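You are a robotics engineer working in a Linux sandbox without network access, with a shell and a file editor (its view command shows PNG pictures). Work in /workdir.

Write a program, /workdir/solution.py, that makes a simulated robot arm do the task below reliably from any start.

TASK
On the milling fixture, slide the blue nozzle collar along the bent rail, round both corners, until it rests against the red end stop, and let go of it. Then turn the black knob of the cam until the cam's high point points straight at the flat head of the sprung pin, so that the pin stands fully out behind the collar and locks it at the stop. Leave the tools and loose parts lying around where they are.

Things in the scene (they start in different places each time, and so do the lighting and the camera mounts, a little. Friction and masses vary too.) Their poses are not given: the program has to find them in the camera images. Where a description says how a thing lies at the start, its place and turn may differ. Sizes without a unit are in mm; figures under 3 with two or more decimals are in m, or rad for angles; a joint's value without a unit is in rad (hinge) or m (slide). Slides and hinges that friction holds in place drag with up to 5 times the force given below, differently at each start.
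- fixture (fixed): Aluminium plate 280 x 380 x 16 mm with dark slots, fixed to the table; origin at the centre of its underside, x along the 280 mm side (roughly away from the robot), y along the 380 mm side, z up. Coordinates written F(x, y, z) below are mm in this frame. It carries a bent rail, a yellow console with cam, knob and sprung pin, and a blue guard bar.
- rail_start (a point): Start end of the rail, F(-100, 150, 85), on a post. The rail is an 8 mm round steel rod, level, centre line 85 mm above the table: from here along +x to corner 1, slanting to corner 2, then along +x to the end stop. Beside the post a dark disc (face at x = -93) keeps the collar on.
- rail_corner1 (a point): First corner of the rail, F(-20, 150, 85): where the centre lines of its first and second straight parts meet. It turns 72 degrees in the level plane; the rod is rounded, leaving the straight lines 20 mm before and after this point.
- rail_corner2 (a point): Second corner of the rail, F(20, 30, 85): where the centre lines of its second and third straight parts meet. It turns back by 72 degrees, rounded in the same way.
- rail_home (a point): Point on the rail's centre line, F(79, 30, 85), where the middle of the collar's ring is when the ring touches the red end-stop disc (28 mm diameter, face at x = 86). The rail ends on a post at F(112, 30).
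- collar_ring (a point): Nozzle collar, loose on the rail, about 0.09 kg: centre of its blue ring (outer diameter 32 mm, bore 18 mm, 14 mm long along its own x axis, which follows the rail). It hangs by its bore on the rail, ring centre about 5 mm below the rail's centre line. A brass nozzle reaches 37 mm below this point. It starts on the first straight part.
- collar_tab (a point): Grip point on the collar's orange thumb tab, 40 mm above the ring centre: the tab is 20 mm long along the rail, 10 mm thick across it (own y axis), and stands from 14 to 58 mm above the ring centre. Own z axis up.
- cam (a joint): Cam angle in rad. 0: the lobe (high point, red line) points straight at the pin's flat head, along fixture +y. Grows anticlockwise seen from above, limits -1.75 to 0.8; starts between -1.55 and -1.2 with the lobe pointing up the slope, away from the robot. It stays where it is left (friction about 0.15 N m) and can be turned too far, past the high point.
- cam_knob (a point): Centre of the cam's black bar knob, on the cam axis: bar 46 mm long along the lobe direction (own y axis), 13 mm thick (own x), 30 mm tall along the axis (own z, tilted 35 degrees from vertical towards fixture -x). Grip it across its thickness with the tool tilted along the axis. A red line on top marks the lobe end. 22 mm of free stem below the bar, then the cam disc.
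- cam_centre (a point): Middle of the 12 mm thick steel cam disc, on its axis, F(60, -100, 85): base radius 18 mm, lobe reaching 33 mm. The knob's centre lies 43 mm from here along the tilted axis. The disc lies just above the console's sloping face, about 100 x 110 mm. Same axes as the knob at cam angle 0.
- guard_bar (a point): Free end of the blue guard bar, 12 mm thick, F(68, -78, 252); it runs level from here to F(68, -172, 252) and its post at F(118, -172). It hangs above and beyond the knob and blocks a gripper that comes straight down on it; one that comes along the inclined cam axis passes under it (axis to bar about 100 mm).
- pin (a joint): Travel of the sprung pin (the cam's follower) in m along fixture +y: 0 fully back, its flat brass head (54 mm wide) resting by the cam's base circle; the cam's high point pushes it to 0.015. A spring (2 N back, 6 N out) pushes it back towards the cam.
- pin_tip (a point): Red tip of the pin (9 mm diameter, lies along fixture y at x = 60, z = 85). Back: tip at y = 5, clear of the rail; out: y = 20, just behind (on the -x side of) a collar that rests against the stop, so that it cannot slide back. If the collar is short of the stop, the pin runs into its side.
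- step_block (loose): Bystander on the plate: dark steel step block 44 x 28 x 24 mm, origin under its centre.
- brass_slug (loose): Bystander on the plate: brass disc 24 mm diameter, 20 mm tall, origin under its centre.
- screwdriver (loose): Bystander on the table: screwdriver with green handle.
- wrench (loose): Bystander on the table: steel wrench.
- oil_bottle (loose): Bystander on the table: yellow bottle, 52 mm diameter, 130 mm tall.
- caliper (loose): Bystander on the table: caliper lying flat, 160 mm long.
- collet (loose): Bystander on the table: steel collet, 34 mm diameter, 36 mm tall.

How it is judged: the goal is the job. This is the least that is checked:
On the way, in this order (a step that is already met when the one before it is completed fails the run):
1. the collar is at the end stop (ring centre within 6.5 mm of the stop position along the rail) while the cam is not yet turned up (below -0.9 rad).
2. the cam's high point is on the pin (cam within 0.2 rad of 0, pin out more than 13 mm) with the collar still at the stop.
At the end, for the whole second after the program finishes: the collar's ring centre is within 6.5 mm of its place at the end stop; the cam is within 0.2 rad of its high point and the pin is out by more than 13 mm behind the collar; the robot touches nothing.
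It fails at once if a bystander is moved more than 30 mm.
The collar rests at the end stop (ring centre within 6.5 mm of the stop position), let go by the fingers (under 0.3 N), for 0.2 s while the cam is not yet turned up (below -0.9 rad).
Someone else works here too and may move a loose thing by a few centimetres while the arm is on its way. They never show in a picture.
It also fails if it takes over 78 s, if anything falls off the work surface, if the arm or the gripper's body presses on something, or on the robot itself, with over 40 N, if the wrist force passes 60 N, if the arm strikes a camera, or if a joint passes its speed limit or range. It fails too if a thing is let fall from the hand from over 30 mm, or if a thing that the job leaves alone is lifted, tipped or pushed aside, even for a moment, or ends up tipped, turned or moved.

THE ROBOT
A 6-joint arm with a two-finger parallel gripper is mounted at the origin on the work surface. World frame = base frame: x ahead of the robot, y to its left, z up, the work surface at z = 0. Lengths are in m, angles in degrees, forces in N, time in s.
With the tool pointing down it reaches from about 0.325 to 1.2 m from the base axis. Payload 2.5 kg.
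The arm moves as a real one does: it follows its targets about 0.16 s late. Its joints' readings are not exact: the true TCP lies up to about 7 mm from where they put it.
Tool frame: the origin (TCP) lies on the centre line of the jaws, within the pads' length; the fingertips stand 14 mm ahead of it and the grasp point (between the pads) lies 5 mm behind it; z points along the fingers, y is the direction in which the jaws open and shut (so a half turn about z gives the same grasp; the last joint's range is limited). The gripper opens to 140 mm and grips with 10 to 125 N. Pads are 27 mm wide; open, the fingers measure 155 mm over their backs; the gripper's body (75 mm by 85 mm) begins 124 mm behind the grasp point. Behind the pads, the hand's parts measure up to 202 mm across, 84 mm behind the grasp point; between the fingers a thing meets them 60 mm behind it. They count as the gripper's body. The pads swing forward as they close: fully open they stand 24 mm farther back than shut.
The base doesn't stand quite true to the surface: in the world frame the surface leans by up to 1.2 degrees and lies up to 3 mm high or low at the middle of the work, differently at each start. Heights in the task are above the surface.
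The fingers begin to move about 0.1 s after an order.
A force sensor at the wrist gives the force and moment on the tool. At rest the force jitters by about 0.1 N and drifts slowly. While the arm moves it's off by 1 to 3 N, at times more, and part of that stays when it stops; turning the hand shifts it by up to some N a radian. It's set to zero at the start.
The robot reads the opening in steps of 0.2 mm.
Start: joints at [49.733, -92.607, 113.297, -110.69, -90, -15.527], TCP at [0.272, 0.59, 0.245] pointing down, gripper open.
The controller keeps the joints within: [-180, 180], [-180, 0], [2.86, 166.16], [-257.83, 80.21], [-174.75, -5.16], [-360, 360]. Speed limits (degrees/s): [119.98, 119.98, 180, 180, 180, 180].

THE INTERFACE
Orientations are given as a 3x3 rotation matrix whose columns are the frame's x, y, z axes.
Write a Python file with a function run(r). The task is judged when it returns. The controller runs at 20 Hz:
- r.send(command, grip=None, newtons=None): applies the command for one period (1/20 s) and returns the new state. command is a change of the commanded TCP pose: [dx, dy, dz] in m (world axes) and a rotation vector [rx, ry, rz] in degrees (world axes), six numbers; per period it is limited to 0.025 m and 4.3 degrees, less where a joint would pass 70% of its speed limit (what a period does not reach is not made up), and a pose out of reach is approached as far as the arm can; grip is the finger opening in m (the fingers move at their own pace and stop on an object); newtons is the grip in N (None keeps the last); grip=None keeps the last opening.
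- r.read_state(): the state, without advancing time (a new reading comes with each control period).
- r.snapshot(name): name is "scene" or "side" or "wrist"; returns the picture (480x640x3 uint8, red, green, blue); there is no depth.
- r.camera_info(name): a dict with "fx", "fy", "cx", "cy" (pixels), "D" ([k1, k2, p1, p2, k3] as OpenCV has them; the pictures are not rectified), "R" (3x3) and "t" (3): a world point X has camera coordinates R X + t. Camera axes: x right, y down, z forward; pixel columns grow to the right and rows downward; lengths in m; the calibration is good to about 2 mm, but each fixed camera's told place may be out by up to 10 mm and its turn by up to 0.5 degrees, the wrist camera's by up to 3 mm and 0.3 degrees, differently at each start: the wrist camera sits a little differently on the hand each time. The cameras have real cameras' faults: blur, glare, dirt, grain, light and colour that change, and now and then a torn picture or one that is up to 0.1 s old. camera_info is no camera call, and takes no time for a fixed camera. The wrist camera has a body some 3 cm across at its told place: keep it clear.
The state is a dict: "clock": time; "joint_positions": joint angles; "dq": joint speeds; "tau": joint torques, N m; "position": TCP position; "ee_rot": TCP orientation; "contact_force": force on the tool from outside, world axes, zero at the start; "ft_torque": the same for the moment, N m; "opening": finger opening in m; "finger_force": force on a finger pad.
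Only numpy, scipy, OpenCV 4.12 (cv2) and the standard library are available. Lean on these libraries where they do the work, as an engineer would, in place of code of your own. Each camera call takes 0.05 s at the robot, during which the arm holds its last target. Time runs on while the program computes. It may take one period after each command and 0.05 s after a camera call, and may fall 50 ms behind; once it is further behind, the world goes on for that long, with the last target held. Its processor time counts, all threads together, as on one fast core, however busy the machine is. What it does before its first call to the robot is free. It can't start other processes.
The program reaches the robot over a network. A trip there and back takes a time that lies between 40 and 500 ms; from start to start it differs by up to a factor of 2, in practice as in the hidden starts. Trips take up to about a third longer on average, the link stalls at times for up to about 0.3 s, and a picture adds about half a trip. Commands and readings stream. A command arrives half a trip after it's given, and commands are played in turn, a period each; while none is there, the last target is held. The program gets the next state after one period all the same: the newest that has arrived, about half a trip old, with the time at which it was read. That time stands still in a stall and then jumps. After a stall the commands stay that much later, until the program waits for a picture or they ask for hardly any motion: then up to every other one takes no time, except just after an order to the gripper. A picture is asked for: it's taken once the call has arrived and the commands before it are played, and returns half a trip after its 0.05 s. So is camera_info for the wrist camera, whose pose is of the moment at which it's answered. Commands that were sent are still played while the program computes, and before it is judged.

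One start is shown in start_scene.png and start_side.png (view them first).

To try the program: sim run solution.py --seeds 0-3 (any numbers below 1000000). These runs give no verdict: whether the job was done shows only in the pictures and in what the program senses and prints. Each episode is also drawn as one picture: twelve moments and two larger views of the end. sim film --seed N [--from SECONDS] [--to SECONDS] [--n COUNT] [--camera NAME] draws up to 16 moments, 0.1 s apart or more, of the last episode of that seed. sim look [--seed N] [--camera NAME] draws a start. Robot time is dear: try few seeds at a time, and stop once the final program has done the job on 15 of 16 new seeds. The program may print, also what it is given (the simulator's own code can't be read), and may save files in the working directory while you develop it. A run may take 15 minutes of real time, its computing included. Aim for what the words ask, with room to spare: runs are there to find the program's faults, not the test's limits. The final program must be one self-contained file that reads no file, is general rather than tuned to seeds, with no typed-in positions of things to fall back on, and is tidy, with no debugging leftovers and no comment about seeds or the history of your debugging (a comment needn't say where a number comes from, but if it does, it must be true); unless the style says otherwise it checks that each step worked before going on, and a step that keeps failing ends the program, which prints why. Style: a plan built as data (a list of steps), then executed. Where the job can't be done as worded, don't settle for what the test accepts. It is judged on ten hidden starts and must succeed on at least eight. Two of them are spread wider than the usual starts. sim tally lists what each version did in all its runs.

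View /workdir/start_scene.png

View /workdir/start_side.png

```bash
cd /workdir; ls -la; sim --help; sim run --help; sim look --help; sim film --help; nproc; python3 -c "import cv2,scipy,numpy;print(cv2.__version__,scipy.__version__,numpy.__version__)"
```

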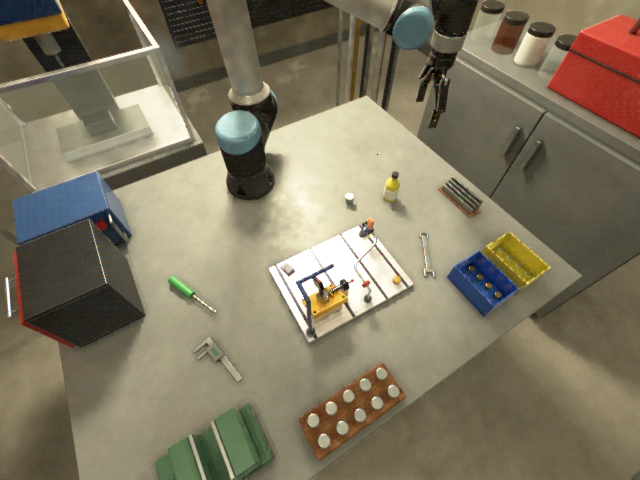

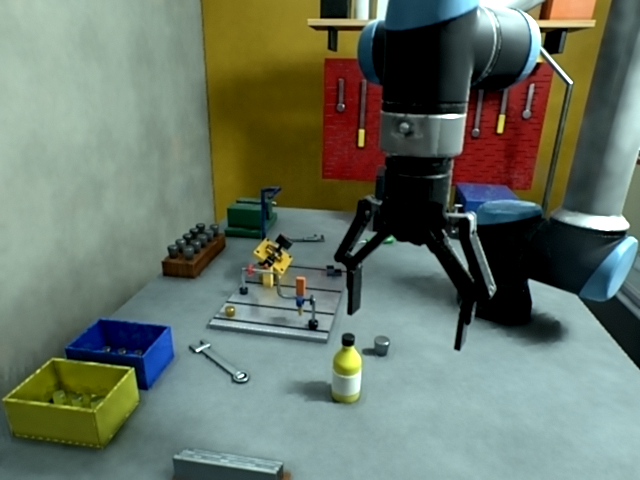

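```text
total 824
drwxr-xr-x  3 agent agent   4096 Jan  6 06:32 .
drwxr-xr-x 23 root  root    4096 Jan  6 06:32 ..
drwxr-xr-x  2 agent agent   4096 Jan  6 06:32 pics
-rw-r--r--  1 agent agent 449039 Jan  1  1970 start_scene.png
-rw-r--r--  1 agent agent 377764 Jan  1  1970 start_side.png
usage: sim [-h] {run,look,film,tally} ...

positional arguments:
  {run,look,film,tally}

options:
  -h, --help            show this help message and exit
usage: sim run [-h] [--seeds SEEDS] [--film] program

positional arguments:
  program

options:
  -h, --help     show this help message and exit
  --seeds SEEDS
  --film
usage: sim look [-h] [--seed SEED] [--camera CAMERA]

options:
  -h, --help       show this help message and exit
  --seed SEED
  --camera CAMERA
usage: sim film [-h] [--seed SEED] [--from START] [--to STOP] [--n N]
                [--camera CAMERA]

options:
  -h, --help       show this help message and exit
  --seed SEED
  --from START
  --to STOP
  --n N
  --camera CAMERA
4
4.12.0 1.16.1 2.3.5
```

```bash
cd /workdir; for s in 0 1 2 3; do sim look --seed $s; done; sim look --seed 0 --camera wrist; ls -la pics; sim tally
```

```text
picture: /workdir/pics/look_1.png
picture: /workdir/pics/look_2.png
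picture: /workdir/pics/look_3.png
picture: /workdir/pics/look_4.png
picture: /workdir/pics/look_5.png
total 1956
drwxr-xr-x 2 agent agent   4096 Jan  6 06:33 .
drwxr-xr-x 3 agent agent   4096 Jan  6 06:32 ..
-rw-r--r-- 1 agent agent 583888 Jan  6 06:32 look_1.png
-rw-r--r-- 1 agent agent 356186 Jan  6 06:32 look_2.png
-rw-r--r-- 1 agent agent 353528 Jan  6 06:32 look_3.png
-rw-r--r-- 1 agent agent 356713 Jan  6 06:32 look_4.png
-rw-r--r-- 1 agent agent 335472 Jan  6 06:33 look_5.png
no runs yet
```

View /workdir/pics/look_1.png

View /workdir/pics/look_2.png

View /workdir/pics/look_3.png

View /workdir/pics/look_4.png

View /workdir/pics/look_5.png

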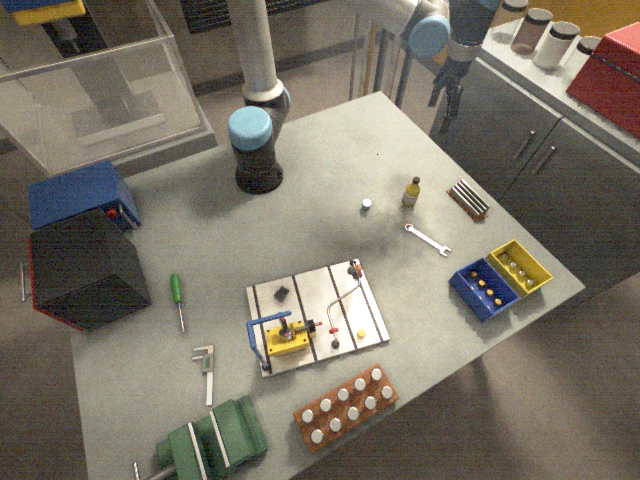

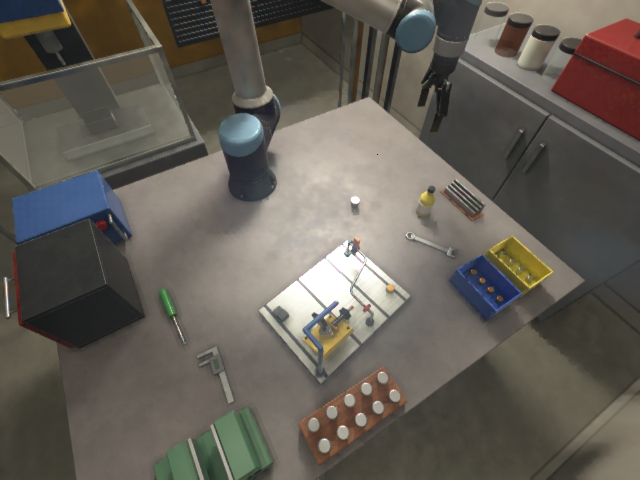

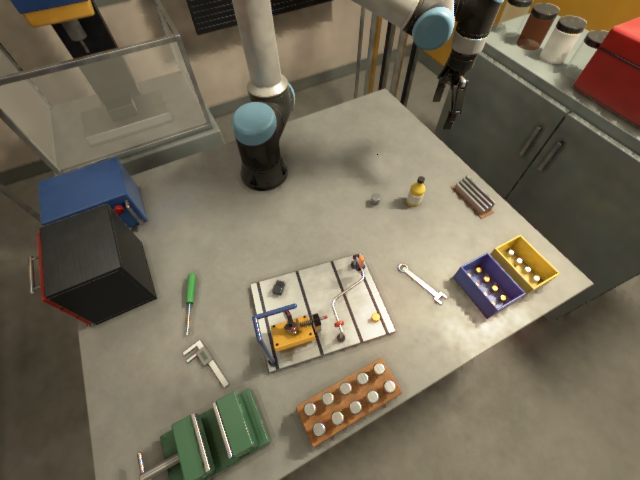

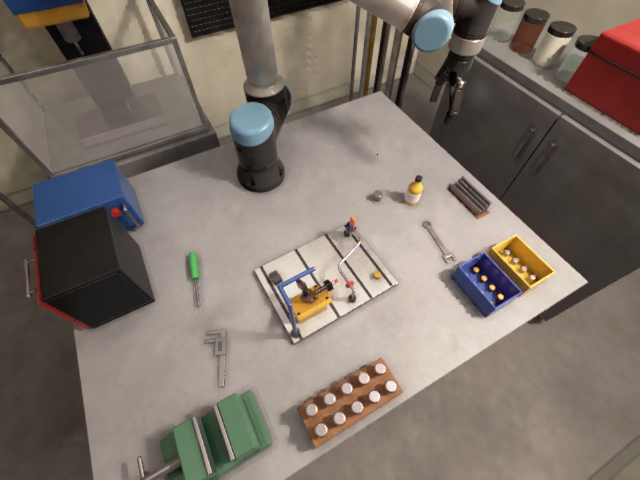

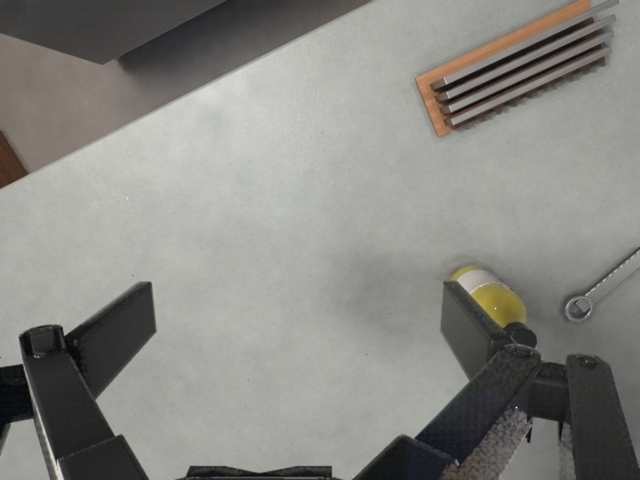

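```bash
mkdir -p /workdir/dev/data; cd /workdir; cat > dev/probe0.py <<'E'
import numpy as np, cv2, pickle, time
def run(r):
    np.set_printoptions(precision=4,suppress=True)
    s=r.read_state(); print(s)
    out={'state':s}
    for n in ('scene','side','wrist'):
        ci=r.camera_info(n); im=r.snapshot(n)
        out[n]=(ci,im)
        R=np.array(ci['R']);t=np.array(ci['t'])
        print(n,ci,'pos',-R.T@t, r.read_state()['clock'])
    E=np.array(s['ee_rot']);p=np.array(s['position'])
    print('cam in tool',E.T@(-R.T@t-p),'\n',E.T@R.T)
    pickle.dump(out,open('dev/data/p0_%d.pkl'%int(time.time()*1000),'wb'))
E
sim run dev/probe0.py --seeds 0; ls dev/data pics
```

```text
seed 0: ran (1.7 s)
  peaks (forces smoothed over 0.04 s; joint_speed as a share of its limit): {'wrist_N': 0.03, 'joint_speed': 0.0}
  printed:
    {'clock': 0.0, 'joint_positions': array([  49.7325,  -92.6073,  113.2971, -110.6896,  -90.0002,  -15.5278]), 'dq': array([ 0.0338, -0.0264, -0.0798, -0.0218, -0.0373, -0.0084]), 'tau': array([ -0.0338, -40.7695, -44.4096,  -4.2293,  -0.0208,   0.0037]), 'position': array([0.272 , 0.5903, 0.2452]), 'ee_rot': array([[ 0.4185,  0.9082,  0.    ],
           [ 0.9082, -0.4185, -0.    ],
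           [-0.    ,  0.    , -1.    ]]), 'contact_force': array([0., 0., 0.]), 'ft_torque': array([-0.0001, -0.0012,  0.0007]), 'finger_force': 0.0, 'opening': 0.14008}
    scene {'fx': 328.79999999999995, 'fy': 328.79999999999995, 'cx': 319.5, 'cy': 239.5, 'D': array([-0.0076,  0.0103,  0.    ,  0.    ,  0.    ]), 'R': array([[ 0.4778,  0.8784,  0.0137],
           [ 0.7408, -0.3945, -0.5437],
           [-0.4721,  0.2699, -0.8392]]), 't': array([-0.2425, -0.2413,  1.3324])} pos [ 0.9237 -0.2419  0.9902] 0.0917
    side {'fx': 439.52, 'fy': 439.52, 'cx': 319.5, 'cy': 239.5, 'D': array([-0.05,  0.06,  0.  ,  0.  ,  0.  ]), 'R': array([[-0.9846, -0.174 ,  0.0196],
           [-0.0787,  0.3397, -0.9372],
           [ 0.1564, -0.9243, -0.3481]]), 't': array([0.467 , 0.1799, 1.1398])} pos [0.2957 1.0736 0.5563] 0.2083
    wrist {'fx': 435.18, 'fy': 434.63, 'cx': 328.22, 'cy': 243.86, 'D': array([-0.0549,  0.0611, -0.    ,  0.001 , -0.0206]), 'R': array([[ 0.9087, -0.4175,  0.0007],
           [-0.4065, -0.8843,  0.2296],
           [-0.0953, -0.2089, -0.9733]]), 't': array([-0.0164,  0.6023,  0.6098])} pos [0.3178 0.6532 0.4552] 0.375
    cam in tool [ 0.0762  0.0153 -0.21  ] 
     [[ 0.0011 -0.9733 -0.2296]
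     [ 1.      0.0009  0.0009]
     [-0.0007 -0.2296  0.9733]]
1 run
dev/data:
p0_1799217206516.pkl

pics:
look_1.png
look_2.png
look_3.png
look_4.png
look_5.png
```

```bash
cd /workdir; cat > dev/a.py <<'E'
import pickle,glob,numpy as np,cv2
d=pickle.load(open(glob.glob('dev/data/p0*')[0],'rb'))
ci,im=d['scene']
K=np.array([[ci['fx'],0,ci['cx']],[0,ci['fy'],ci['cy']],[0,0,1]])
R,t=ci['R'],ci['t'];C=-R.T@t
P=[]
for p in [(247,286),(359,259),(389,338),(266,375)]:
    u=cv2.undistortPoints(np.array([[p]],float),K,ci['D'])[0,0]
    v=R.T@np.r_[u,1];X=C+v*(0.016-C[2])/v[2];P.append(X);print(X)
P=np.array(P);print(P.mean(0),np.degrees(np.arctan2(*(P[2]+P[3]-P[0]-P[1])[1::-1])))
cv2.imwrite('dev/v.png',cv2.resize(im[230:400,220:420,::-1],None,fx=5,fy=5,interpolation=cv2.INTER_CUBIC))
E
python3 dev/a.py
```

View /workdir/dev/v.png

```text
[ 0.42264205 -0.22034055  0.016     ]
[0.50839503 0.15244213 0.016     ]
[0.77850243 0.08710058 0.016     ]
[ 0.7003397  -0.27472398  0.016     ]
[ 0.6024698  -0.06388045  0.016     ] -12.328367434158048
```

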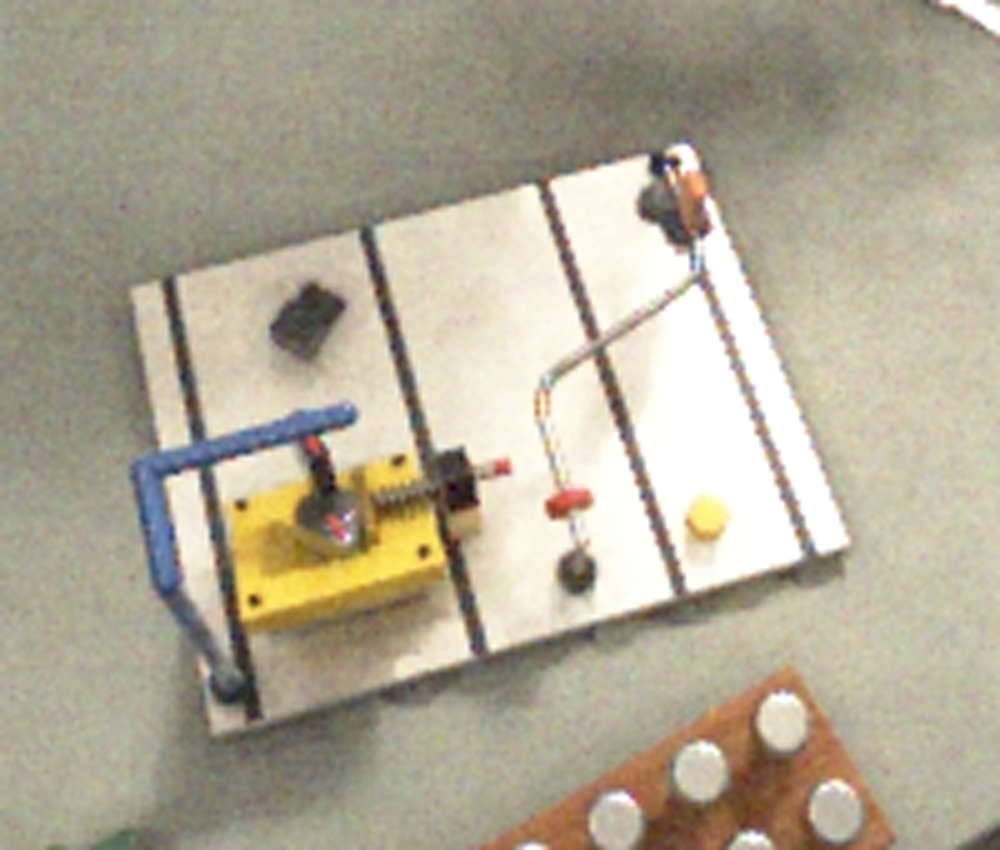

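```bash
cd /workdir; cat > dev/probe1.py <<'E'
import numpy as np, cv2, pickle, time
from scipy.spatial.transform import Rotation as Ro
def run(r):
    np.set_printoptions(precision=4,suppress=True)
    s=r.read_state(); P=[np.array(s['position']),np.array(s['ee_rot'])]
    log=[];views=[]
    def move(p,R,grip=None,v=0.3,w=60):
        d=p-P[0]; rv=Ro.from_matrix(R@P[1].T).as_rotvec(degrees=True)
        n=int(max(np.linalg.norm(d)/v,np.linalg.norm(rv)/w,0.3)*1.5*20)
        u=np.linspace(0,1,n+1);u=u*u*(3-2*u)
        p0=P[0].copy()
        for k,du in enumerate(np.diff(u)):
            s=r.send(np.r_[d*du,rv*du],grip=grip);log.append((p0+d*u[k+1],s))
        P[:]=p,R
        for k in range(10): s=r.send(np.zeros(6));log.append((p,s))
        print(s['clock'],'err',s['position']-p,s['contact_force'],s['joint_positions'],s['opening'])
    def look(tag):
        im=r.snapshot('wrist');ci=r.camera_info('wrist');views.append((tag,ci,im,r.read_state()))
    RF=Ro.from_euler('z',-12.3,degrees=True).as_matrix();pF=np.array([.6025,-.0639,0])
    F=lambda *a:pF+RF@np.array(a)/1000
    D=RF@np.diag([1.,-1,-1])
    move(P[0]+[0,0,.08],P[1])
    move(F(-40,0,330),D);look('over')
    move(F(-40,100,230),D);look('rail')
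    move(F(-70,150,175),D,grip=.04);look('collar')
    move(F(40,60,200),D,grip=0.0);look('stop')
    Z=Ro.from_euler('z',90,degrees=True).as_matrix()
    move(F(20,60,230),Z@D,grip=.14);look('rail90')
    T=RF@Ro.from_euler('y',-35,degrees=True).as_matrix()
    knob=F(60,-100,85)+.043*T[:,2]
    move(F(-60,40,260),D,grip=.05)
    move(knob+.14*T[:,2],T@np.diag([1.,-1,-1]));look('knob140')
    move(knob+.06*T[:,2],T@np.diag([1.,-1,-1]));look('knob60')
    views.append(('side',r.camera_info('side'),r.snapshot('side'),r.read_state()))
    pickle.dump((views,log),open('dev/data/p1.pkl','wb'))
    for t,ci,im,s in views: cv2.imwrite('dev/data/p1_%s.png'%t,im[...,::-1])
E
sim run dev/probe1.py --seeds 0; python3 -c "
import cv2,numpy as np
L=lambda n:cv2.imread('dev/data/p1_%s.png'%n)
cv2.imwrite('dev/v.png',np.vstack([np.hstack([L('over'),L('rail')]),np.hstack([L('collar'),L('stop')])]))
cv2.imwrite('dev/v2.png',np.vstack([np.hstack([L('rail90'),L('knob140')]),np.hstack([L('knob60'),L('side')])]))"
```

View /workdir/dev/v.png

View /workdir/dev/v2.png

```text
seed 0: ran (18.72 s, 0.13 s of it while the program computed)
  peaks (forces smoothed over 0.04 s; joint_speed as a share of its limit): {'wrist_N': 1.85, 'joint_speed': 0.4}
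  printed:
    0.925 err [ 0.      0.     -0.0001] [ 0.0032  0.2608 -0.2881] [  49.7329  -94.8578  107.0143 -102.1604  -90.0004  -15.527 ] 0.14008
    4.925 err [-0.  0. -0.] [ 4.8266 -5.9947 -0.2169] [ -23.5113 -103.5236  113.6698 -100.1465  -90.0003  -11.2132] 0.14008
    6.3 err [-0. -0.  0.] [ 5.1031 -5.9091 -0.4014] [ -13.1289  -98.5227  120.1855 -111.6599  -90.       -0.8308] 0.14008
    7.4167 err [ 0. -0.  0.] [ 5.2158 -6.0003 -0.3398] [  -7.8571  -97.2097  125.167  -117.9552  -90.0001    4.4413] 0.03995
    8.7833 err [-0.  0. -0.] [ 5.2525 -5.8606 -0.2825] [ -16.622   -90.3373  116.034  -115.697   -89.9998   -4.3197] 0.0
    11.65 err [0. 0. 0.] [-1.8497  0.3705 -0.3031] [ -16.7668  -93.5369  115.8089 -112.2725  -89.9995  -94.4598] 0.13991
    14.5167 err [0. 0. 0.] [ 4.9643 -6.0359 -0.0722] [ -19.6036 -103.2282  120.6875 -107.4604  -89.9998   -7.3092] 0.049980000000000004
    15.8583 err [-0.  0. -0.] [ 4.7502 -5.555   3.385 ] [ -46.5987 -119.0511  145.9377 -146.9175  -71.1513  -29.1945] 0.049980000000000004
    16.9833 err [-0.  0.  0.] [ 4.5726 -5.985   3.5802] [ -42.5    -105.2112  147.1279 -163.0928  -73.2282  -25.4902] 0.049980000000000004
seed 0 drawn, picture: /workdir/pics/film_2_0.png
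1 run
```

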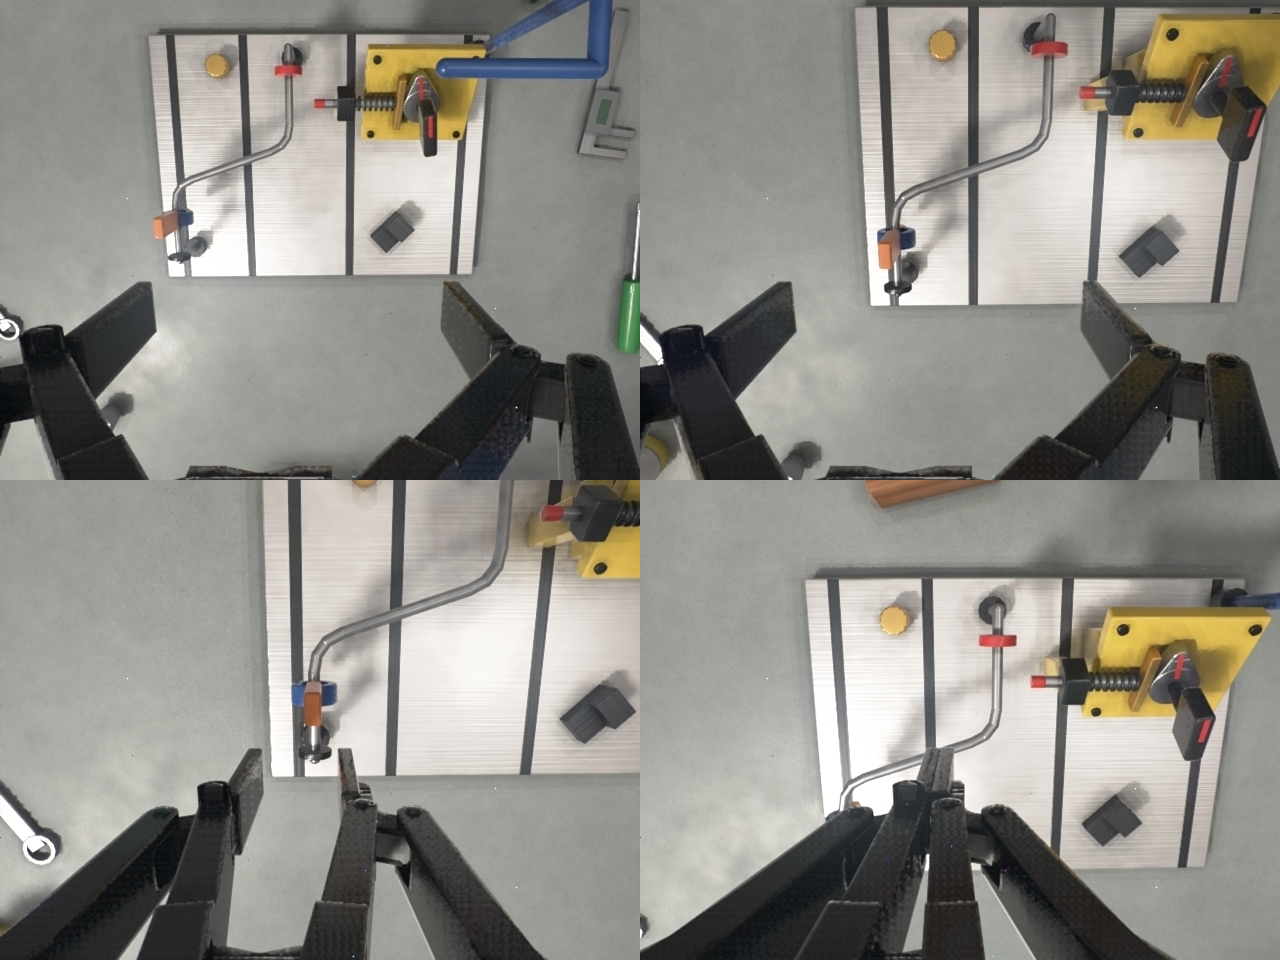

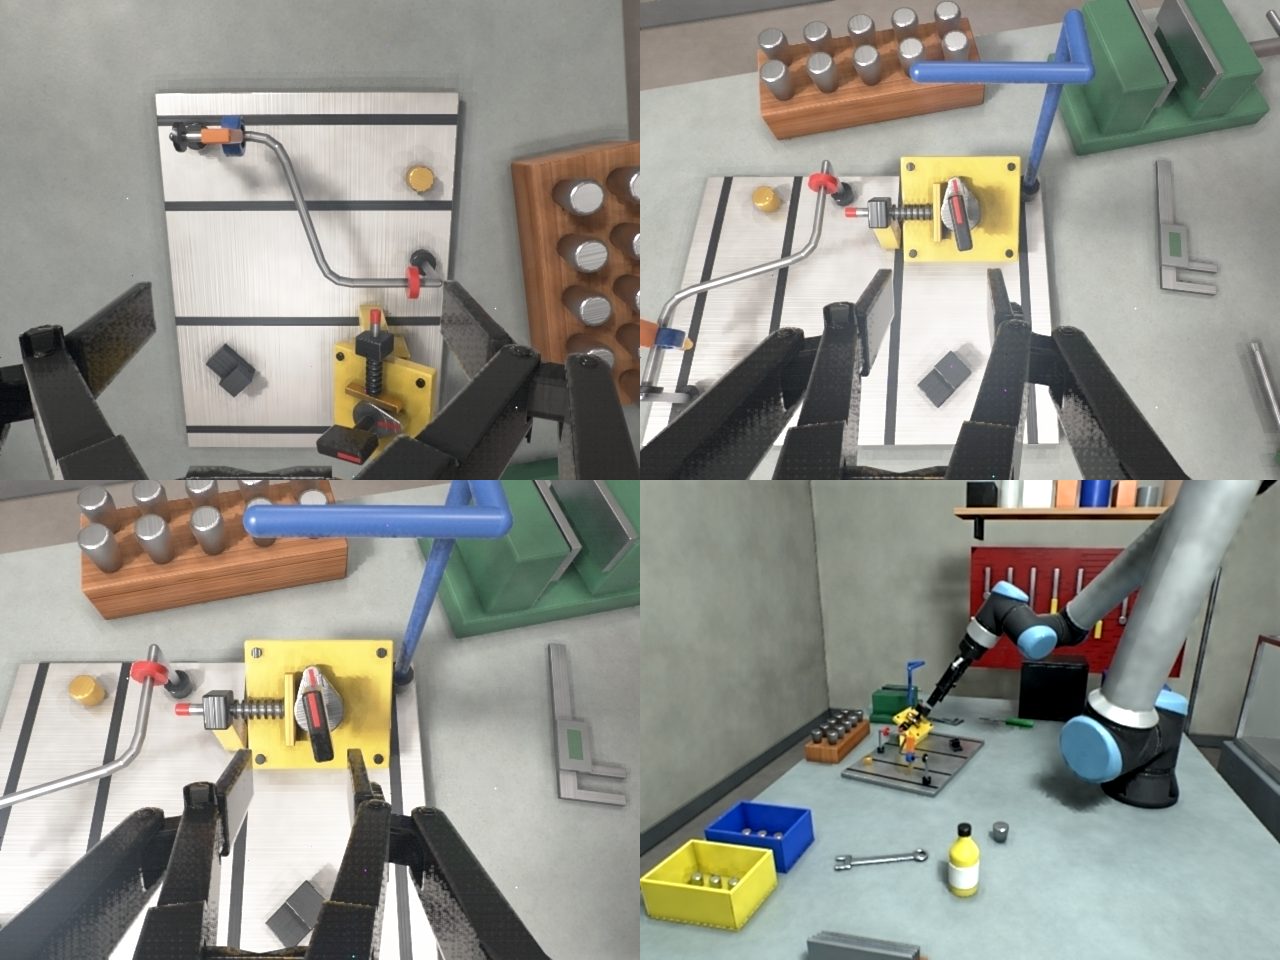

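```bash
cd /workdir; python3 -c "
import cv2,numpy as np
L=lambda n:cv2.imread('dev/data/p1_%s.png'%n)
Z=lambda im,x,y,w,h,f:cv2.resize(im[y:y+h,x:x+w],None,fx=f,fy=f,interpolation=cv2.INTER_CUBIC)
cv2.imwrite('dev/v.png',np.vstack([Z(L('knob60'),120,140,320,160,4),Z(L('stop'),320,110,320,180,4)]))
cv2.imwrite('dev/v2.png',np.vstack([np.hstack([Z(L('collar'),260,140,120,150,5),Z(L('rail'),200,170,120,150,5)]),Z(L('rail90'),150,100,240,100,5)]))"
cat > dev/b.py <<'E'
import pickle,numpy as np
np.set_printoptions(precision=3,suppress=True,linewidth=150)
v,log=pickle.load(open('dev/data/p1.pkl','rb'))
for p,s in log[18:125:2]: print('%.3f'%s['clock'],p,s['position'],s['contact_force'],s['ft_torque'])
print([(round(s['clock'],2),round(s['opening'],4)) for p,s in log[125:175]])
E
python3 dev/b.py
```

View /workdir/dev/v.png

View /workdir/dev/v2.png

```text
0.925 [0.272 0.59  0.325] [0.272 0.59  0.325] [ 0.003  0.261 -0.288] [ 0.003 -0.017 -0.015]
1.033 [0.273 0.589 0.325] [0.272 0.59  0.325] [ 0.1    0.403 -0.126] [ 0.021 -0.015 -0.004]
1.133 [0.275 0.584 0.325] [0.272 0.59  0.325] [ 0.081  0.801 -0.365] [ 0.048  0.029 -0.007]
1.225 [0.278 0.577 0.325] [0.273 0.588 0.325] [ 0.192  0.601 -0.188] [0.07  0.005 0.006]
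1.333 [0.283 0.567 0.325] [0.276 0.583 0.325] [-1.096  0.785 -0.175] [0.071 0.045 0.001]
1.433 [0.288 0.555 0.325] [0.279 0.575 0.325] [ 0.096  0.081 -0.346] [ 0.072  0.04  -0.005]
1.533 [0.295 0.54  0.326] [0.284 0.565 0.325] [-0.833  1.044 -0.399] [0.057 0.03  0.021]
1.625 [0.302 0.523 0.326] [0.289 0.553 0.326] [0.468 1.341 0.742] [ 0.053  0.015 -0.007]
1.725 [0.311 0.505 0.326] [0.295 0.539 0.326] [ 0.859  1.219 -0.607] [ 0.054 -0.017 -0.01 ]
1.825 [0.32  0.484 0.326] [0.303 0.522 0.326] [0.738 0.503 0.095] [ 0.044 -0.016 -0.02 ]
1.925 [0.33  0.462 0.326] [0.312 0.503 0.326] [ 2.137  0.62  -0.203] [ 0.032 -0.017  0.003]
2.033 [0.34  0.439 0.326] [0.322 0.481 0.326] [2.247 0.606 0.039] [ 0.041 -0.011 -0.008]
2.125 [0.351 0.415 0.327] [0.331 0.461 0.326] [ 0.404  0.202 -0.058] [ 0.015 -0.049 -0.003]
2.233 [0.363 0.389 0.327] [0.342 0.436 0.327] [1.433 0.312 0.309] [ 0.027 -0.048 -0.017]
2.325 [0.375 0.363 0.327] [0.352 0.414 0.327] [2.144 0.636 0.456] [-0.025 -0.042  0.006]
2.433 [0.387 0.336 0.327] [0.365 0.386 0.327] [ 2.8   -0.325 -1.145] [-0.011 -0.078 -0.013]
2.525 [0.399 0.309 0.327] [0.376 0.362 0.327] [ 1.157 -1.347 -0.03 ] [-0.023 -0.086 -0.019]
2.633 [0.411 0.281 0.328] [0.389 0.333 0.327] [ 3.054 -1.653 -0.227] [-0.043 -0.118 -0.016]
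2.725 [0.424 0.254 0.328] [0.4   0.308 0.327] [ 3.974 -0.646 -1.76 ] [-0.077 -0.108 -0.035]
2.833 [0.436 0.226 0.328] [0.414 0.279 0.328] [ 3.769 -0.741 -0.245] [-0.085 -0.129 -0.045]
2.933 [0.449 0.199 0.328] [0.426 0.251 0.328] [ 4.052 -1.239  0.198] [-0.085 -0.144 -0.035]
3.033 [0.461 0.172 0.328] [0.438 0.224 0.328] [ 4.724 -3.272  1.869] [-0.084 -0.169 -0.038]
3.125 [0.473 0.146 0.329] [0.45  0.199 0.328] [ 4.136 -2.723 -0.613] [-0.141 -0.14  -0.024]
3.233 [0.484 0.12  0.329] [0.463 0.17  0.328] [ 5.18  -3.894 -0.679] [-0.128 -0.172 -0.048]
3.333 [0.495 0.096 0.329] [0.474 0.144 0.329] [ 5.031 -4.241 -0.876] [-0.16  -0.161 -0.061]
3.425 [0.506 0.073 0.329] [0.485 0.12  0.329] [ 3.837 -3.994  0.636] [-0.19  -0.168 -0.058]
3.525 [0.516 0.051 0.329] [0.496 0.096 0.329] [ 5.584 -4.028 -1.08 ] [-0.181 -0.175 -0.044]
3.625 [0.525 0.03  0.329] [0.506 0.073 0.329] [ 4.163 -5.083 -1.759] [-0.234 -0.176 -0.048]
3.725 [0.533 0.012 0.33 ] [0.516 0.051 0.329] [ 3.873 -4.954 -0.039] [-0.227 -0.186 -0.05 ]
3.833 [ 0.541 -0.005  0.33 ] [0.526 0.029 0.329] [ 5.847 -5.425  0.448] [-0.223 -0.193 -0.065]
3.925 [ 0.547 -0.02   0.33 ] [0.533 0.012 0.33 ] [ 4.468 -4.869 -0.6  ] [-0.235 -0.185 -0.054]
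4.033 [ 0.553 -0.032  0.33 ] [ 0.541 -0.006  0.33 ] [ 4.474 -5.249  0.493] [-0.251 -0.192 -0.064]
4.125 [ 0.557 -0.042  0.33 ] [ 0.547 -0.019  0.33 ] [ 5.41  -7.272 -0.471] [-0.276 -0.206 -0.056]
4.233 [ 0.561 -0.049  0.33 ] [ 0.553 -0.032  0.33 ] [ 5.352 -7.075  0.296] [-0.281 -0.225 -0.062]
4.325 [ 0.563 -0.054  0.33 ] [ 0.557 -0.041  0.33 ] [ 4.457 -6.055 -0.249] [-0.291 -0.183 -0.062]
4.433 [ 0.563 -0.055  0.33 ] [ 0.561 -0.049  0.33 ] [ 4.974 -6.021 -0.201] [-0.291 -0.226 -0.092]
4.525 [ 0.563 -0.055  0.33 ] [ 0.562 -0.053  0.33 ] [ 5.498 -6.088 -0.058] [-0.304 -0.208 -0.062]
4.633 [ 0.563 -0.055  0.33 ] [ 0.563 -0.055  0.33 ] [ 5.089 -6.01  -0.132] [-0.249 -0.193 -0.061]
4.725 [ 0.563 -0.055  0.33 ] [ 0.563 -0.055  0.33 ] [ 4.982 -5.932 -0.098] [-0.235 -0.179 -0.058]
4.825 [ 0.563 -0.055  0.33 ] [ 0.563 -0.055  0.33 ] [ 4.79  -5.914 -0.204] [-0.231 -0.192 -0.063]
4.925 [ 0.563 -0.055  0.33 ] [ 0.563 -0.055  0.33 ] [ 4.827 -5.995 -0.217] [-0.229 -0.161 -0.07 ]
5.192 [ 0.565 -0.05   0.324] [ 0.563 -0.055  0.33 ] [ 4.756 -6.244 -0.077] [-0.248 -0.173 -0.064]
5.300 [ 0.568 -0.036  0.31 ] [ 0.564 -0.054  0.328] [ 5.341 -7.236  0.552] [-0.387 -0.148 -0.076]
5.400 [ 0.572 -0.017  0.291] [ 0.566 -0.046  0.321] [ 4.222 -6.627 -0.124] [-0.419 -0.148 -0.056]
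5.492 [0.576 0.004 0.269] [ 0.569 -0.034  0.308] [ 4.574 -7.659  1.559] [-0.354 -0.167 -0.067]
5.592 [0.58  0.023 0.25 ] [ 0.573 -0.016  0.289] [ 3.841 -5.6    1.117] [-0.289 -0.164 -0.072]
5.692 [0.584 0.037 0.236] [0.577 0.004 0.269] [ 5.636 -5.642  1.077] [-0.2   -0.214 -0.058]
5.800 [0.585 0.042 0.23 ] [0.581 0.023 0.249] [ 5.862 -5.384 -0.701] [-0.084 -0.198 -0.062]
5.900 [0.585 0.042 0.23 ] [0.583 0.035 0.237] [ 5.211 -6.262 -0.637] [-0.052 -0.209 -0.063]
5.992 [0.585 0.042 0.23 ] [0.584 0.04  0.232] [ 5.712 -4.873 -0.458] [-0.134 -0.198 -0.065]
6.092 [0.585 0.042 0.23 ] [0.584 0.042 0.231] [ 5.272 -5.43  -0.633] [-0.204 -0.204 -0.075]
6.192 [0.585 0.042 0.23 ] [0.585 0.042 0.23 ] [ 5.125 -5.857 -0.483] [-0.22  -0.182 -0.059]
6.300 [0.585 0.042 0.23 ] [0.585 0.042 0.23 ] [ 5.103 -5.909 -0.401] [-0.232 -0.179 -0.1  ]
6.567 [0.582 0.049 0.223] [0.585 0.042 0.23 ] [ 5.145 -6.346 -0.274] [-0.272 -0.192 -0.078]
[(6.61, 0.1401), (6.67, 0.128), (6.71, 0.1176), (6.76, 0.1052), (6.82, 0.0906), (6.86, 0.0802), (6.92, 0.0656), (6.97, 0.053), (7.02, 0.0415), (7.07, 0.0401), (7.12, 0.0399), (7.16, 0.0399), (7.21, 0.0399), (7.27, 0.0399), (7.32, 0.0399), (7.36, 0.0399), (7.42, 0.0399), (7.63, 0.0399), (7.67, 0.0399), (7.73, 0.0391), (7.78, 0.0281), (7.83, 0.0177), (7.88, 0.0051), (7.93, 0.0002), (7.98, 0.0), (8.03, 0.0), (8.08, 0.0), (8.12, 0.0), (8.18, 0.0), (8.23, 0.0), (8.28, 0.0), (8.33, 0.0), (8.38, 0.0), (8.43, 0.0), (8.47, 0.0), (8.53, 0.0), (8.58, 0.0), (8.62, 0.0), (8.68, 0.0), (8.73, 0.0), (8.78, 0.0), (8.99, 0.0), (9.04, 0.0), (9.1, 0.0009), (9.14, 0.0099), (9.19, 0.0223), (9.24, 0.0349), (9.29, 0.0474), (9.35, 0.0619), (9.39, 0.0724)]
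```

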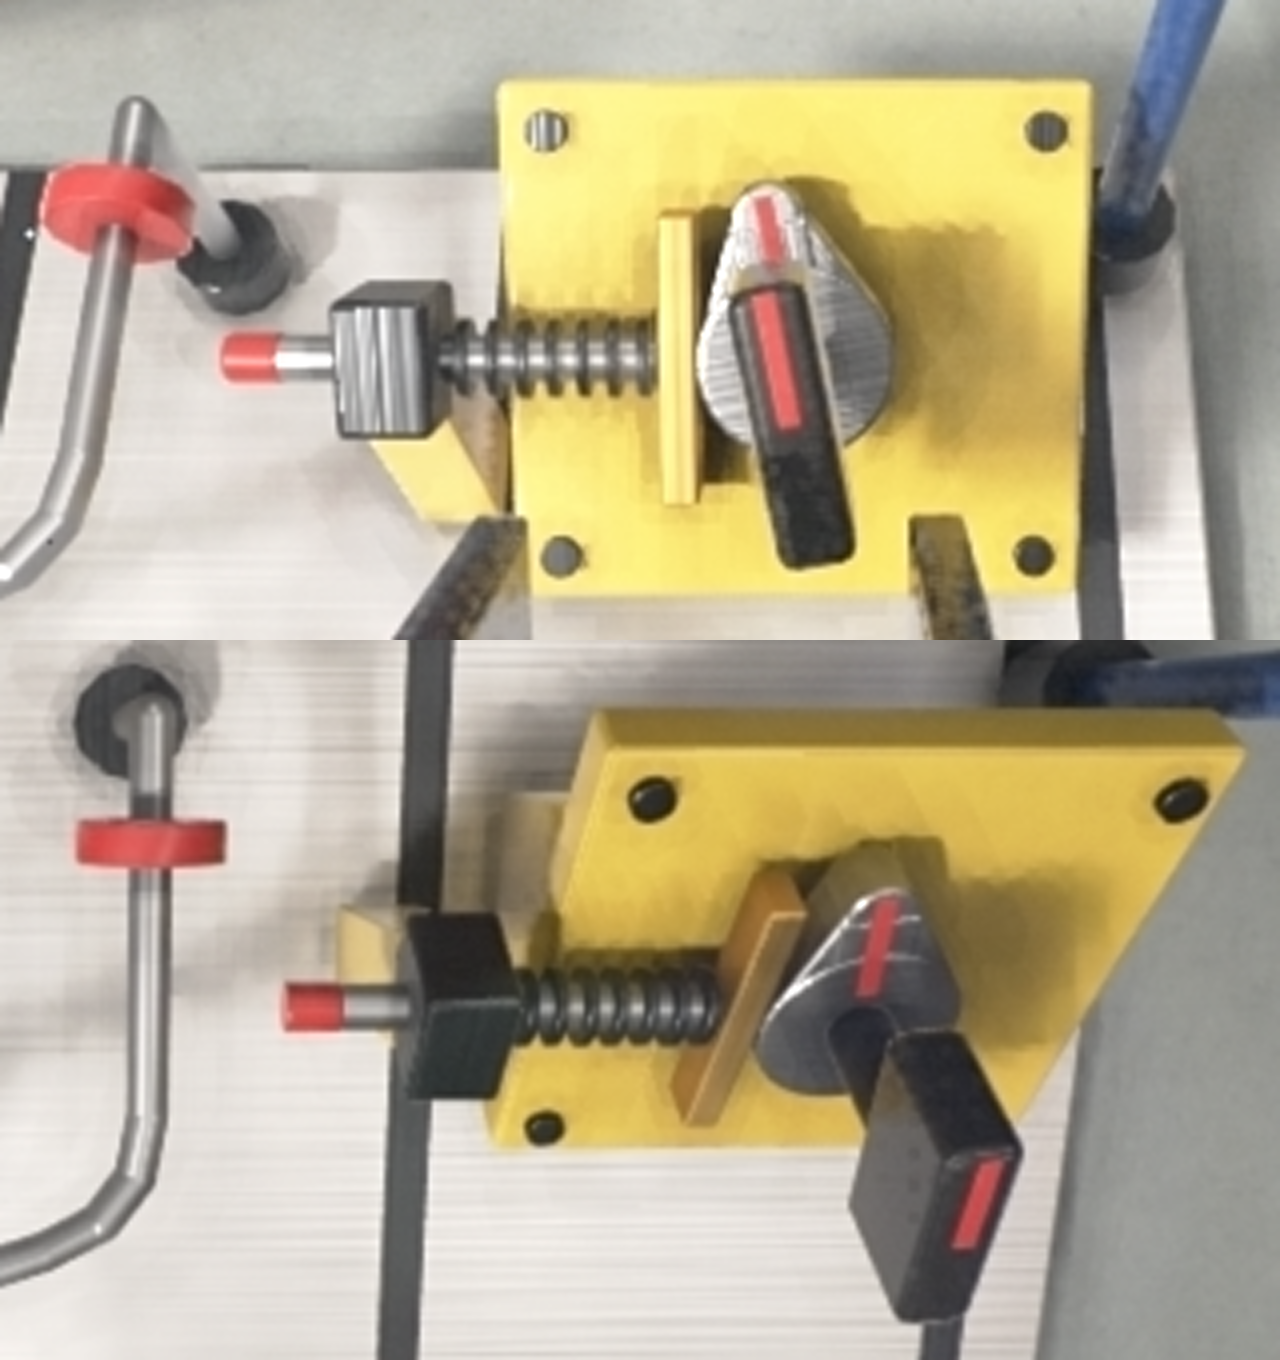

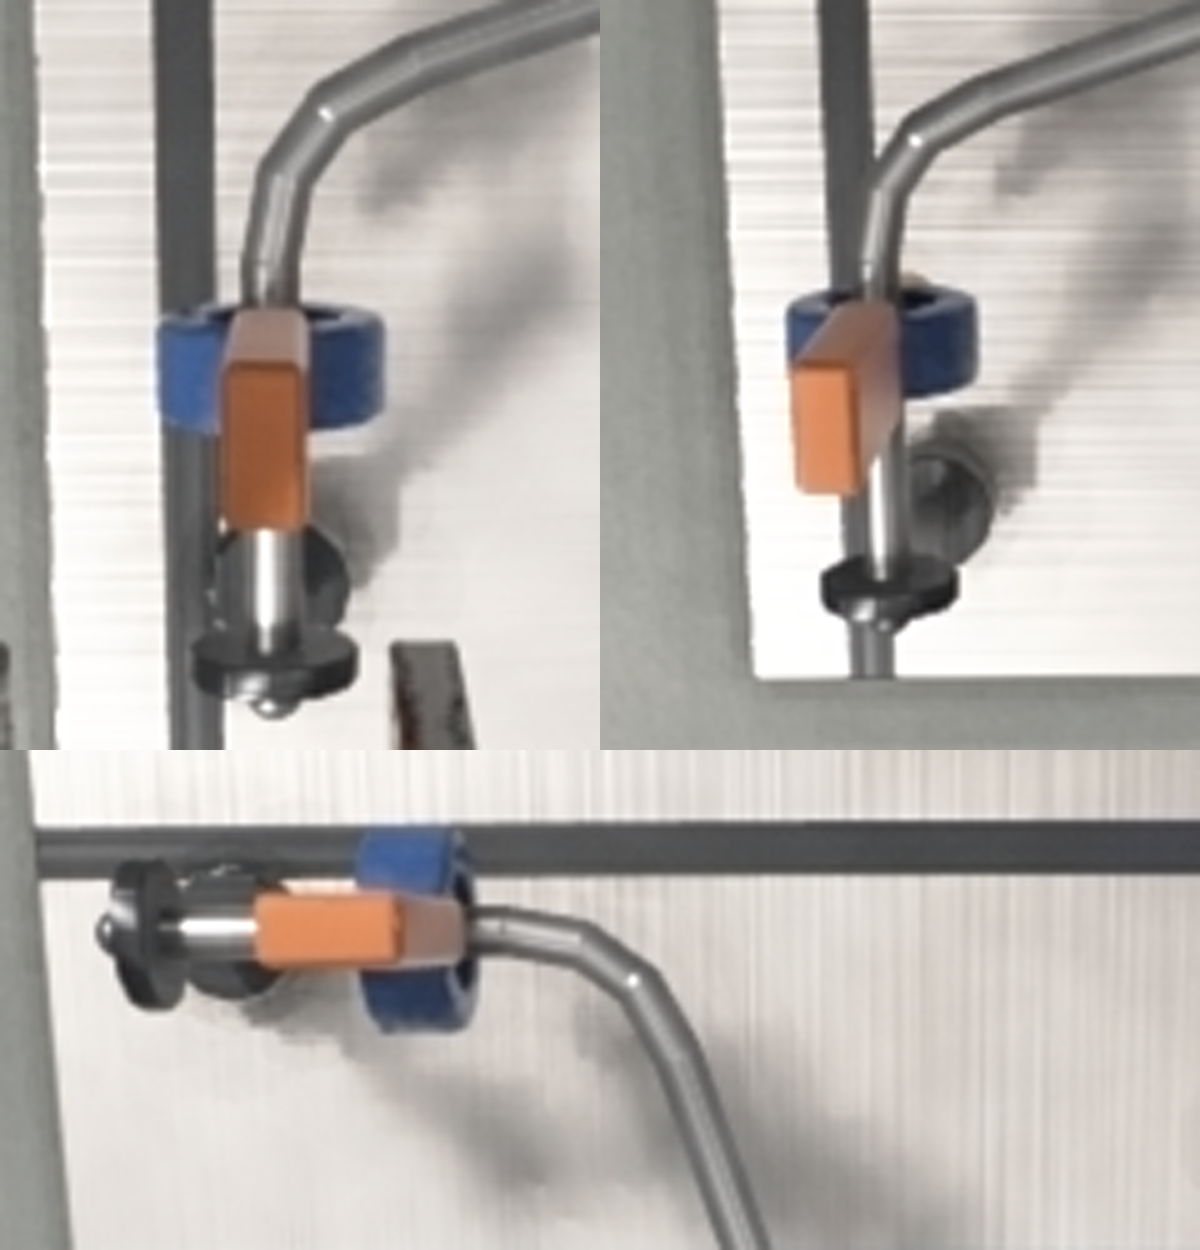

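```bash
cd /workdir; cat > dev/c.py <<'E'
import pickle,numpy as np,cv2
from scipy.optimize import least_squares
from scipy.spatial.transform import Rotation as Ro
np.set_printoptions(precision=2,suppress=True,linewidth=150)
v,log=pickle.load(open('dev/data/p1.pkl','rb'))
V={t:(ci,im) for t,ci,im,s in v}
def proj(ci,X):
    K=np.array([[ci['fx'],0,ci['cx']],[0,ci['fy'],ci['cy']],[0,0,1]])
    return cv2.projectPoints(np.array(X,float).reshape(-1,3),cv2.Rodrigues(ci['R'])[0],ci['t'],K,ci['D'])[0][:,0]
known={'c++':(140,190,16),'c-+':(-140,190,16),'c--':(-140,-190,16),'c+-':(140,-190,16),'barend':(68,-78,252),'barc':(68,-172,252)}
z=lambda x,y:(120+(x+.5)/4-.5,140+(y+.5)/4-.5)
w=lambda x,y:(320+(x+.5)/4-.5,110+(y-640+.5)/4-.5)
obs=[('over','c++',(149,35)),('over','c-+',(169,274)),('over','c--',(473,274)),('over','s++',(377,59)),('over','s-+',(370,134)),('over','s--',(456,134)),('over','tip',(320,103)),('over','stop',(288,70)),('over','barend',(442,68)),('over','barc',(599,68)),
('rail','c++',(214,7)),('rail','c-+',(230,304.5)),('rail','c--',(597,301)),('rail','s++',(532,34)),('rail','s-+',(498,132.5)),('rail','stop',(409,49)),('rail','tip',(447,93)),
('stop','c++',(165,99)),('stop','c--',(565,386)),('stop','s++',w(652,798)),('stop','s+-',w(1180,800)),('stop','s-+',w(543,1127)),('stop','stop',w(151,843)),('stop','tip',w(312,1007)),
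('rail90','c-+',(156,93)),('rail90','c++',(459,93)),('rail90','c--',(189,446)),('rail90','stop',(413,282)),('rail90','tip',(376,317)),('rail90','s-+',(340,356.5)),('rail90','s++',(420,383)),
('knob60','s++',z(546,131)),('knob60','s+-',z(1046,131)),('knob60','s-+',z(561,555)),('knob60','s--',z(1034,555)),('knob60','tip',z(250,357)),('knob60','stop',z(119,212)),('knob60','barend',(259,40)),('knob60','barc',(497,40)),
('knob140','s++',(271,166)),('knob140','s+-',(371,166)),('knob140','s-+',(274,253)),('knob140','s--',(369,253)),('knob140','tip',(211,212)),('knob140','stop',(183,182)),('knob140','barend',(280,72)),('knob140','barc',(442,72)),('knob140','c++',(67,177))]
un=['s++','s+-','s-+','s--','tip','stop']
x0=np.r_[602.5,-64,0,0,0,-12.3,np.zeros(6),np.array([(95,-55,100),(95,-145,100),(30,-55,55),(30,-145,55),(60,0,85),(89,30,85)]).ravel()]
def cam(t,x):
    ci=dict(V[t][0]);dR=Ro.from_rotvec(x[9:12],degrees=True).as_matrix()
    ci['R']=dR@ci['R'];ci['t']=dR@ci['t']+x[6:9]/1000;return ci
W=lambda x,P:(Ro.from_rotvec(x[3:6],degrees=True).apply(P)+x[:3])/1000
def res(x):
    M=dict(known);M.update(zip(un,x[12:].reshape(-1,3)))
    return np.r_[np.concatenate([proj(cam(t,x),W(x,M[n]))[0]-p for t,n,p in obs]),x[6:9]/3,x[9:12]/.3]
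s=least_squares(res,x0,loss='soft_l1');x=s.x;print(x[:12]);
T=Ro.from_euler('y',-35,degrees=True).as_matrix()
for n,p in zip(un,x[12:].reshape(-1,3)):print(n,p,T.T@(p-[60,-100,85]))
print(s.fun.std(),np.abs(s.fun).max())
import matplotlib;matplotlib.use('Agg')
E
sed -i '$d' dev/c.py; cat >> dev/c.py <<'E'
ys=np.arange(-195,195,.25)
for t in('over','rail','rail90','stop'):
  for X in(-125,-20):
    uv=proj(cam(t,x),W(x,np.c_[np.full_like(ys,X),ys,np.full_like(ys,16)])).astype(np.float32)
    g=cv2.remap(V[t][1].mean(2).astype(np.float32),uv[None],None,cv2.INTER_LINEAR)[0]
    print(t,X,ys[1:][np.diff((g<140)*1)!=0])
# rectified views
def rect(t,o,ex,ey,n,sc):
    a=(np.arange(n)-n/2)*sc;A,B=np.meshgrid(a,a)
    P=np.array(o)+A.ravel()[:,None]*ex+B.ravel()[:,None]*ey
    uv=proj(cam(t,x),W(x,P)).astype(np.float32).reshape(n,n,2)
    im=cv2.remap(V[t][1],uv,None,cv2.INTER_CUBIC)[...,::-1].copy()
    im[n//2%50::50,::3]=(0,255,0);im[::3,n//2%50::50]=(0,255,0);im[n//2,:]=im[:,n//2]=(255,0,0);return im
c=np.array([60,-100,85.])
a=rect('knob60',c+58*T[:,2],-T[:,1],-T[:,0],600,.1);b=rect('knob60',c+6*T[:,2],-T[:,1],-T[:,0],600,.2)
e=np.eye(3)
cc=rect('collar',(-20,150,85),-e[1],-e[0],600,.1);d=rect('stop',(70,20,85),-e[1],-e[0],600,.1)
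cv2.imwrite('dev/v.png',np.vstack([np.hstack([a,b]),np.hstack([cc,d])]))
E
python3 dev/c.py
```

View /workdir/dev/v.png

```text
[617.64 -74.31   6.85   0.6   -0.38 -12.21   0.78   2.68   1.5   -0.01  -0.13  -0.23]
s++ [ 97.93 -54.26 100.2 ] [39.79 45.74 -9.31]
s+- [  97.58 -147.16  100.22] [ 39.51 -47.16  -9.09]
s-+ [ 29.95 -54.29  52.44] [-43.29  45.71  -9.43]
s-- [  30.35 -147.9    50.6 ] [-44.02 -47.9  -11.18]
tip [59.33  0.58 84.28] [ -0.97 100.58  -0.21]
stop [90.6  30.9  83.35] [ 24.12 130.9  -18.91]
0.9917403871723677 3.4364054303968032
over -125 [-188.75 -169.75 -160.25  -39.    -29.75   82.25   89.75  163.75  164.5 ]
over -20 [-189.   -169.75 -160.5   -39.25  -29.75   81.5    90.75  140.75  146.    156.25  170.75  191.    194.25]
rail -125 [-187.25 -169.5  -159.25  -47.5   -24.5    82.5    91.5   151.75  166.5   170.    176.    192.25  194.25]
rail -20 [-187.5  -169.25 -159.25  -38.25  -29.     82.     92.    104.5   130.25  134.5   147.    162.25  172.    191.75]
rail90 -125 [-188.   -169.75 -159.25  -39.    -29.     82.25   91.25  140.5   154.25  158.75  171.25  192.  ]
rail90 -20 [-188.25 -170.   -159.75  -38.75  -29.5    82.     91.25  108.25  120.    129.25  136.5   162.25  171.75  191.5 ]
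stop -125 [-193.   -187.75 -169.25 -159.5   -38.75   91.     94.5 ]
stop -20 [-193.5  -188.   -170.5  -150.25  -38.5   -29.     66.     93.5    94.25  103.  ]
```

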